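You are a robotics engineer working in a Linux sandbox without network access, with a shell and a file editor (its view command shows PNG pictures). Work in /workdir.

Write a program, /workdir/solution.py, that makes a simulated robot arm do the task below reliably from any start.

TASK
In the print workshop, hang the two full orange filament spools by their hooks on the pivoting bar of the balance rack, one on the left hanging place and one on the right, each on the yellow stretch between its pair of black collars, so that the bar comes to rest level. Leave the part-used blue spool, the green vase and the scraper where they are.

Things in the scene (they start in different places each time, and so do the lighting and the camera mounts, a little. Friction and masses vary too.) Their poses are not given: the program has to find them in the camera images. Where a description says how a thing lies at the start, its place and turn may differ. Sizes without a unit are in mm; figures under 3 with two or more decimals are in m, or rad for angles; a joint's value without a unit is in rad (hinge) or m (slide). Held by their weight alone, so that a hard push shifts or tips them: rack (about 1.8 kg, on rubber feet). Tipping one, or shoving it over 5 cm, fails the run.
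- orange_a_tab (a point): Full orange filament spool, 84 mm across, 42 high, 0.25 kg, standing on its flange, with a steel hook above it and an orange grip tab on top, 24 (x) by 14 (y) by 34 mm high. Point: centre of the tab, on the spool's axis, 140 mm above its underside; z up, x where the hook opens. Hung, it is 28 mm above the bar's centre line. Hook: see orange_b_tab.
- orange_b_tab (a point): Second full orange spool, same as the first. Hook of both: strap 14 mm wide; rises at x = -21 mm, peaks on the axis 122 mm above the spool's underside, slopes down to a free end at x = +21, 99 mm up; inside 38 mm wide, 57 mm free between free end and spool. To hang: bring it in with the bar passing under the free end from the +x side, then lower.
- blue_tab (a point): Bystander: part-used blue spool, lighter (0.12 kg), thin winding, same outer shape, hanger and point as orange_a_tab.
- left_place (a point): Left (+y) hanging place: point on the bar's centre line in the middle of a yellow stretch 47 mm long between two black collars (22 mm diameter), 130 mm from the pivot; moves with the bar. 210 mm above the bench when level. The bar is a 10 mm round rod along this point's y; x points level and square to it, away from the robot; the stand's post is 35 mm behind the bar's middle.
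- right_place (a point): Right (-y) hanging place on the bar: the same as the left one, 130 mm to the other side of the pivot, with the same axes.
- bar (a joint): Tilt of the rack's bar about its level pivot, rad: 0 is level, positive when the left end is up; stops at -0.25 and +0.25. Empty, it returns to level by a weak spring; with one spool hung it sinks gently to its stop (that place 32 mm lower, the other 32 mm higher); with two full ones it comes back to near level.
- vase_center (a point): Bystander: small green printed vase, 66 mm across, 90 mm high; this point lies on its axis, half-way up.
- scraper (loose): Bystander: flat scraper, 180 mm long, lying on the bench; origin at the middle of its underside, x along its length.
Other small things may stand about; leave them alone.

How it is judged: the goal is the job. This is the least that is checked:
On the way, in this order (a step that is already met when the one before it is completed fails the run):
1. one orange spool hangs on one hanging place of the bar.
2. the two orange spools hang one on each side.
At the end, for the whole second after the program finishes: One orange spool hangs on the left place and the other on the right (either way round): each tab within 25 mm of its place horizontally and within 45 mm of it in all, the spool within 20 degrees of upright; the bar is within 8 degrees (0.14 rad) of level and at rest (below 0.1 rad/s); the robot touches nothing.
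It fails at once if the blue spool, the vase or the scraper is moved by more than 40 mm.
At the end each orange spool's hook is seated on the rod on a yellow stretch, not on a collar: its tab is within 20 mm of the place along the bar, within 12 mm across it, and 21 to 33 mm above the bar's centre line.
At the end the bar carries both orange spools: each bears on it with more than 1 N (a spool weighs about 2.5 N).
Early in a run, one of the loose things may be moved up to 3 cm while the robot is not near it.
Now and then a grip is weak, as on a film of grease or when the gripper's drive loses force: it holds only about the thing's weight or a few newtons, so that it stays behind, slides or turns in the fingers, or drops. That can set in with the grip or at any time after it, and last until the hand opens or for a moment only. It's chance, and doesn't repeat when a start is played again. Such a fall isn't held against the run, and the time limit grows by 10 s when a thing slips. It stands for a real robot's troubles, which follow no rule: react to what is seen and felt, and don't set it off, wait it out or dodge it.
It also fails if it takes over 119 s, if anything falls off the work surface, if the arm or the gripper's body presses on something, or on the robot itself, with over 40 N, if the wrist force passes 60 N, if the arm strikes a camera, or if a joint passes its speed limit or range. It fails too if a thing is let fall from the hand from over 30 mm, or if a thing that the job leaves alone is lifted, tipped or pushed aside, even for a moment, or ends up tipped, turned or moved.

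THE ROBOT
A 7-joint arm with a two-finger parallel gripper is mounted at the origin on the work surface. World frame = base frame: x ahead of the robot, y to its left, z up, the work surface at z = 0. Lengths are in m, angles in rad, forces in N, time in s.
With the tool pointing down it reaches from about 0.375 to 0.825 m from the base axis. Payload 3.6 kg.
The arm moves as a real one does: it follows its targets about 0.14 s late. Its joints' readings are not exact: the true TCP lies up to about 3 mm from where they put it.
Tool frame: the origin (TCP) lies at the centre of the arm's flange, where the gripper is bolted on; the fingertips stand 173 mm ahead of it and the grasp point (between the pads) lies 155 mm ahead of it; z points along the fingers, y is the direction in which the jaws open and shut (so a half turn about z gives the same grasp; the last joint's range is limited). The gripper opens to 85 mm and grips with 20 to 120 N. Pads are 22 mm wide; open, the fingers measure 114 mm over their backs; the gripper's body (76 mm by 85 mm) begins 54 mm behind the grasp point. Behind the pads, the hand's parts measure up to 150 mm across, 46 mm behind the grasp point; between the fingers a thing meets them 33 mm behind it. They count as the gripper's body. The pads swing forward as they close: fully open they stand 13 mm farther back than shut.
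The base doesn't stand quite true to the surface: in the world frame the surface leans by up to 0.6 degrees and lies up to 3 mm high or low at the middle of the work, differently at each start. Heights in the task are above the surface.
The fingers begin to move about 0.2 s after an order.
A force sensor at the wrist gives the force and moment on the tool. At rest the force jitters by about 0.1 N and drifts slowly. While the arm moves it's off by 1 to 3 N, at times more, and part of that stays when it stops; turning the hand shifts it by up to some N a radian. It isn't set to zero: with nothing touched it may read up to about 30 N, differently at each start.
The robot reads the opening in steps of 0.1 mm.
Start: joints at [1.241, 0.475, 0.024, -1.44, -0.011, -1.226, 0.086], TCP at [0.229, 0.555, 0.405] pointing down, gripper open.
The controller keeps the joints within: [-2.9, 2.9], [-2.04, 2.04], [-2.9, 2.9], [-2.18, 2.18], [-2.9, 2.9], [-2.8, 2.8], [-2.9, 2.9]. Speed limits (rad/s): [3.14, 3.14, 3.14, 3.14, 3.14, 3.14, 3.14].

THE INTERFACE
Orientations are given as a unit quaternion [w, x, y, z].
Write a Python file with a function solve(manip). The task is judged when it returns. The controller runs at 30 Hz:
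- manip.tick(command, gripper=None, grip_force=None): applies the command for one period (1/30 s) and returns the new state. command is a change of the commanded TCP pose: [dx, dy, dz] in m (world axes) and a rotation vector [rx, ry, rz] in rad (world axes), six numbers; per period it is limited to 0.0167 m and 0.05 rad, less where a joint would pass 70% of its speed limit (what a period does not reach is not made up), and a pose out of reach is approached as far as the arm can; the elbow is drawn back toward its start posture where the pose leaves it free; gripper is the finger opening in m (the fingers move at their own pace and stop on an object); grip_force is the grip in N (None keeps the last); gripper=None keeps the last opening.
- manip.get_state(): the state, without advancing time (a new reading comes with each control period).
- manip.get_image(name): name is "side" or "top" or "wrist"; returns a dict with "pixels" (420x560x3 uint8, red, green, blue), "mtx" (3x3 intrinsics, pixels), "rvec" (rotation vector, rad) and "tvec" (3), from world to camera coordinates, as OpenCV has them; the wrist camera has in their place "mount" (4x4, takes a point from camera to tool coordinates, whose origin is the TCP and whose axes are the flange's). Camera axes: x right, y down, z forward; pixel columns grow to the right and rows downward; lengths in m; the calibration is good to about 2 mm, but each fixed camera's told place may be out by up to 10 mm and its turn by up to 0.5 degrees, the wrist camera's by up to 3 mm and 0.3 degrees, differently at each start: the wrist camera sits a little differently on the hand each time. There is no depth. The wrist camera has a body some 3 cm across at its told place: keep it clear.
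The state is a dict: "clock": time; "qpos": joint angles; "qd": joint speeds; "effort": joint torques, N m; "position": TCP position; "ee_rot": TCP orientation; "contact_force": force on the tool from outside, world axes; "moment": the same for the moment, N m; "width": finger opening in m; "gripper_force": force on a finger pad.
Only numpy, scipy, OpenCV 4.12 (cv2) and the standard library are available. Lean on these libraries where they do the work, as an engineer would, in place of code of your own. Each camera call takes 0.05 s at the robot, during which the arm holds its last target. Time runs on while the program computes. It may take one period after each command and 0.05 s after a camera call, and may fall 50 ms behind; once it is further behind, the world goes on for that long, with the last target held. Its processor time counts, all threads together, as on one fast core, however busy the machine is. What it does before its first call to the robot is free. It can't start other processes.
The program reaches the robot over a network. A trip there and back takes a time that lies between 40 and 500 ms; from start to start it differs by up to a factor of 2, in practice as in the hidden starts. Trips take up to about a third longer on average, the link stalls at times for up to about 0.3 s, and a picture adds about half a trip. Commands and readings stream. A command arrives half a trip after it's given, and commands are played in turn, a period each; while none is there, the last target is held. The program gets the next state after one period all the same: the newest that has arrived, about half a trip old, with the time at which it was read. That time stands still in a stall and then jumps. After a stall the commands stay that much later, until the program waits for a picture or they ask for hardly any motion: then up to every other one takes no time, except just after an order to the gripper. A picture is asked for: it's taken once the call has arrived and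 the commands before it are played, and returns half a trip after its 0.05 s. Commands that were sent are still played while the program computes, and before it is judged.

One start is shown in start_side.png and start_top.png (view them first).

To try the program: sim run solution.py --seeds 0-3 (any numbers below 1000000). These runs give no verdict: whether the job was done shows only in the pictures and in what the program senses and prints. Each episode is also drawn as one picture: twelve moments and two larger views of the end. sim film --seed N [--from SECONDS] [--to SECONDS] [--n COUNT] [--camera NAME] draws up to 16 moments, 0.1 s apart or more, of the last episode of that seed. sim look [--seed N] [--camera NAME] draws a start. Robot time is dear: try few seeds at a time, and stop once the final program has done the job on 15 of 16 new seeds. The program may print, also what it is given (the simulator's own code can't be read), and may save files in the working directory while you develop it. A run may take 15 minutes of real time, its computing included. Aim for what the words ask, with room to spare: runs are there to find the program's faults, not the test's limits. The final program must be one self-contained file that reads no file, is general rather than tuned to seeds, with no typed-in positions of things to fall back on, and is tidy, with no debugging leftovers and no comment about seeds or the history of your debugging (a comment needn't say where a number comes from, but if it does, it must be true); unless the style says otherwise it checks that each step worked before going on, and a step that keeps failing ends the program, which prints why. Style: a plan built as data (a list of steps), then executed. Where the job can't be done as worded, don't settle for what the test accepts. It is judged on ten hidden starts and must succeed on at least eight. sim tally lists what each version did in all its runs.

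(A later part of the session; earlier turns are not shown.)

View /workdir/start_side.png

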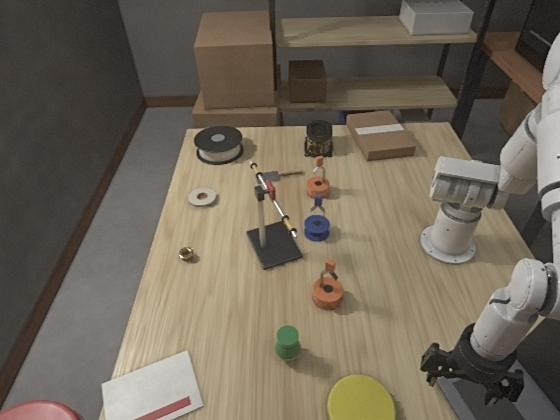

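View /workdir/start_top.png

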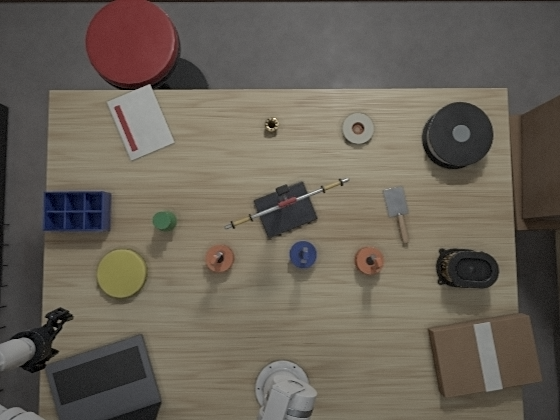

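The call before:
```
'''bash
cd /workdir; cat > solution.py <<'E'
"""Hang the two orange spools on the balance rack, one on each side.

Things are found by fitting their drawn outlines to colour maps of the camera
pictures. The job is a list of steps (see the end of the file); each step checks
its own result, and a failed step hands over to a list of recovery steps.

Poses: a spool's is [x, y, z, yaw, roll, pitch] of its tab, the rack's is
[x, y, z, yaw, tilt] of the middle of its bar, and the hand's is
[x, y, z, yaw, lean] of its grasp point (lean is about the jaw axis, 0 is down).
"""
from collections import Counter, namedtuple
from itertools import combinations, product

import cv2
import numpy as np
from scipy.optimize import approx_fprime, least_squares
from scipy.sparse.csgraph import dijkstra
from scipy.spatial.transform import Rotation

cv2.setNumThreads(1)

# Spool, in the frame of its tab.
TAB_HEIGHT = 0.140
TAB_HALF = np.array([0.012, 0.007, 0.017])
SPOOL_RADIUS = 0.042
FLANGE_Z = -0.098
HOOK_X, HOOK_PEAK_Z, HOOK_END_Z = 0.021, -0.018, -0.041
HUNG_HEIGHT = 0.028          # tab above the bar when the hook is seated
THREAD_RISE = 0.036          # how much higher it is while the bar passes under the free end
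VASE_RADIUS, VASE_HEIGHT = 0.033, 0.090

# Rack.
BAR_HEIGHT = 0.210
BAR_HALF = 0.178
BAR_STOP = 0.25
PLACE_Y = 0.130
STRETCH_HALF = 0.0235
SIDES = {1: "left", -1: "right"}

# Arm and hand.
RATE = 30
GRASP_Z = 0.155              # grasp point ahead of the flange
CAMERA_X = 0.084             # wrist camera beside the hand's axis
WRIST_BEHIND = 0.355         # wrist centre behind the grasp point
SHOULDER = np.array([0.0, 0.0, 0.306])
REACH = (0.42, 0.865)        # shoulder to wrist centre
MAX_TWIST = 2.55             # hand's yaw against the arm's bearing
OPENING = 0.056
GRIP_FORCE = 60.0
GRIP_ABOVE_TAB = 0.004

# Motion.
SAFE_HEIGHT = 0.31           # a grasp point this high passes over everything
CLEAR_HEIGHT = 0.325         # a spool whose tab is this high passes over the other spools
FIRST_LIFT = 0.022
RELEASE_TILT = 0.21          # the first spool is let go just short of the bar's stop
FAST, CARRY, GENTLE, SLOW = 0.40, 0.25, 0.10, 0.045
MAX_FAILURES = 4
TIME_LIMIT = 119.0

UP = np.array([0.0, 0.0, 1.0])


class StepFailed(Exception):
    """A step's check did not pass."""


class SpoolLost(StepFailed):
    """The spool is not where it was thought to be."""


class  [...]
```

View /workdir/m.png

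```text
1 3 side-1 f0 so0.1 exit0.00 h0.278 via0 gap0.034 dyaw-1.1 | side1 f0 so0.1 exit0.00 h0.310 via0 gap0.036 dyaw1.1 | 0.16
2 3 side-1 f0 so0.1 exit0.00 h0.278 via0 gap0.056 dyaw2.7 | side1 f0 so0.1 exit0.00 h0.310 via0 gap0.055 dyaw2.9 | 0.15
3 3 side1 f0 so0.1 exit0.00 h0.278 via0 gap0.018 dyaw-2.3 | side-1 f3 so0.1 exit0.00 h0.310 via2 gap0.055 dyaw0.2 | 0.16
4 3 side1 f0 so0.1 exit0.00 h0.278 via0 gap0.056 dyaw-0.5 | side-1 f0 so0.1 exit0.00 h0.310 via0 gap0.055 dyaw-1.2 | 0.16
5 3 side1 f0 so0.1 exit0.00 h0.278 via0 gap0.031 dyaw-0.2 | side-1 f0 so0.1 exit0.00 h0.310 via0 gap0.055 dyaw-2.6 | 0.16
6 3 side-1 f0 so0.1 exit0.00 h0.278 via0 gap0.056 dyaw-1.9 | side1 f0 so0.1 exit0.00 h0.310 via0 gap0.055 dyaw-3.3 | 0.17
10 3 side1 f0 so0.1 exit0.00 h0.278 via0 gap0.056 dyaw-2.2 | side-1 f0 so0.1 exit0.00 h0.329 via0 gap0.030 dyaw2.7 | 0.14
11 3 side-1 f3 so0.1 exit0.00 h0.278 via0 gap0.037 dyaw1.4 | side1 f0 so0.1 exit0.00 h0.310 via0 gap0.055 dyaw1.5 | 0.17
12 3 slide[-0.05  0.  ] lean-0.45 side-1 f0 so0.1 exit0.00 h0.278 via0 gap0.052 dyaw-2.7 | side1 f0 so0.1 exit0.00 h0.310 via0 gap0.055 dyaw-0.7 | 0.25
13 3 side-1 f0 so0.1 exit0.00 h0.278 via0 gap0.056 dyaw1.3 | side1 f0 so0.1 exit0.00 h0.329 via0 gap0.005 dyaw0.6 | 0.16
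14 3 side1 f0 so0.1 exit0.00 h0.278 via0 gap0.043 dyaw2.6 | side-1 f0 so0.1 exit0.00 h0.310 via0 gap0.037 dyaw2.0 | 0.15
15 3 side-1 f0 so0.1 exit0.00 h0.278 via0 gap0.056 dyaw-0.8 | side1 f0 so0.07 exit0.00 h0.310 via0 gap0.011 dyaw-0.6 | 0.15
16 3 slide[0.043 0.025] lean0.0 side1 f3 so0.1 exit0.00 h0.278 via0 gap0.052 dyaw2.9 | side-1 f0 so0.1 exit0.00 h0.310 via0 gap0.047 dyaw1.2 | 0.23
17 3 side1 f0 so0.1 exit0.00 h0.278 via0 gap0.033 dyaw-3.0 | side-1 f0 so0.1 exit0.00 h0.310 via0 gap0.055 dyaw-2.9 | 0.15
18 3 side1 f0 so0.1 exit0.03 h0.278 via0 gap0.036 dyaw-1.2 | side-1 f0 so0.1 exit0.00 h0.310 via0 gap0.042 dyaw-1.0 | 0.18
19 3 side1 f0 so0.1 exit0.00 h0.278 via0 gap0.035 dyaw-1.3 | side-1 f0 so0.1 exit0.00 h0.310 via0 gap0.055 dyaw0.5 | 0.17
20 3 side1 f0 so0.1 exit0.00 h0.278 via0 gap0.056 dyaw2.3 | side-1 f0 so0.1 exit0.00 h0.310 via0 gap0.055 dyaw-1.2 | 0.16
21 3 side1 f0 so0.1 exit0.00 h0.278 via0 gap0.038 dyaw-0.6 | side-1 f3 so0.1 exit0.00 h0.310 via2 gap0.055 dyaw-2.5 | 0.16
22 3 side-1 f0 so0.1 exit0.00 h0.278 via0 gap0.053 dyaw-0.1 | side1 f0 so0.1 exit0.00 h0.310 via0 gap0.055 dyaw-2.5 | 0.15
23 3 side1 f0 so0.1 exit0.00 h0.278 via0 gap0.056 dyaw-2.7 | side-1 f0 so0.1 exit0.00 h0.329 via0 gap0.018 dyaw0.7 | 0.15
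24 3 side1 f0 so0.1 exit0.00 h0.329 via1 gap0.010 dyaw-0.6 | side-1 f0 so0.1 exit0.00 h0.310 via0 gap0.055 dyaw0.9 | 0.16
25 3 side-1 f0 so0.1 exit0.00 h0.278 via0 gap0.056 dyaw-0.4 | side1 f0 so0.1 exit0.00 h0.310 via0 gap0.055 dyaw1.1 | 0.15
26 3 side-1 f0 so0.1 exit0.00 h0.278 via0 gap0.056 dyaw0.1 | side1 f0 so0.1 exit0.00 h0.329 via0 gap0.031 dyaw-2.8 | 0.16
27 3 slide[0.043 0.025] lean-0.8 side1 f3 so0.1 exit0.00 h0.278 via0 gap0.056 dyaw-1.2 | side-1 f0 so0.1 exit0.00 h0.310 via0 gap0.055 dyaw-0.4 | 0.23
28 3 side1 f0 so0.1 exit0.00 h0.278 via0 gap0.041 dyaw2.4 | side-1 f0 so0.1 exit0.00 h0.310 via0 gap0.055 dyaw-2.1 | 0.16
29 3 side1 f0 so0.1 exit0.00 h0.278 via0 gap0.053 dyaw-1.5 | side-1 f0 so0.1 exit0.00 h0.310 via0 gap0.055 dyaw1.8 | 0.16
30 3 side1 f3 so0.1 exit0.00 h0.278 via0 gap0.046 dyaw1.2 | side-1 f0 so0.1 exit0.00 h0.310 via0 gap0.055 dyaw3.0 | 0.16
31 3 side-1 f0 so0.1 exit0.00 h0.278 via0 gap0.044 dyaw0.8 | side1 f0 so0.1 exit0.00 h0.310 via0 gap0.053 dyaw1.9 | 0.15
32 3 side-1 f0 so0.1 exit0.00 h0.329 via0 gap0.011 dyaw0.2 | side1 f0 so0.1 exit0.00 h0.310 via0 gap0.055 dyaw-1.9 | 0.15
33 3 side1 f0 so0.1 exit0.00 h0.278 via0 gap0.056 dyaw1.7 | side-1 f0 so0.1 exit0.00 h0.310 via0 gap0.055 dyaw2.7 | 0.15
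```

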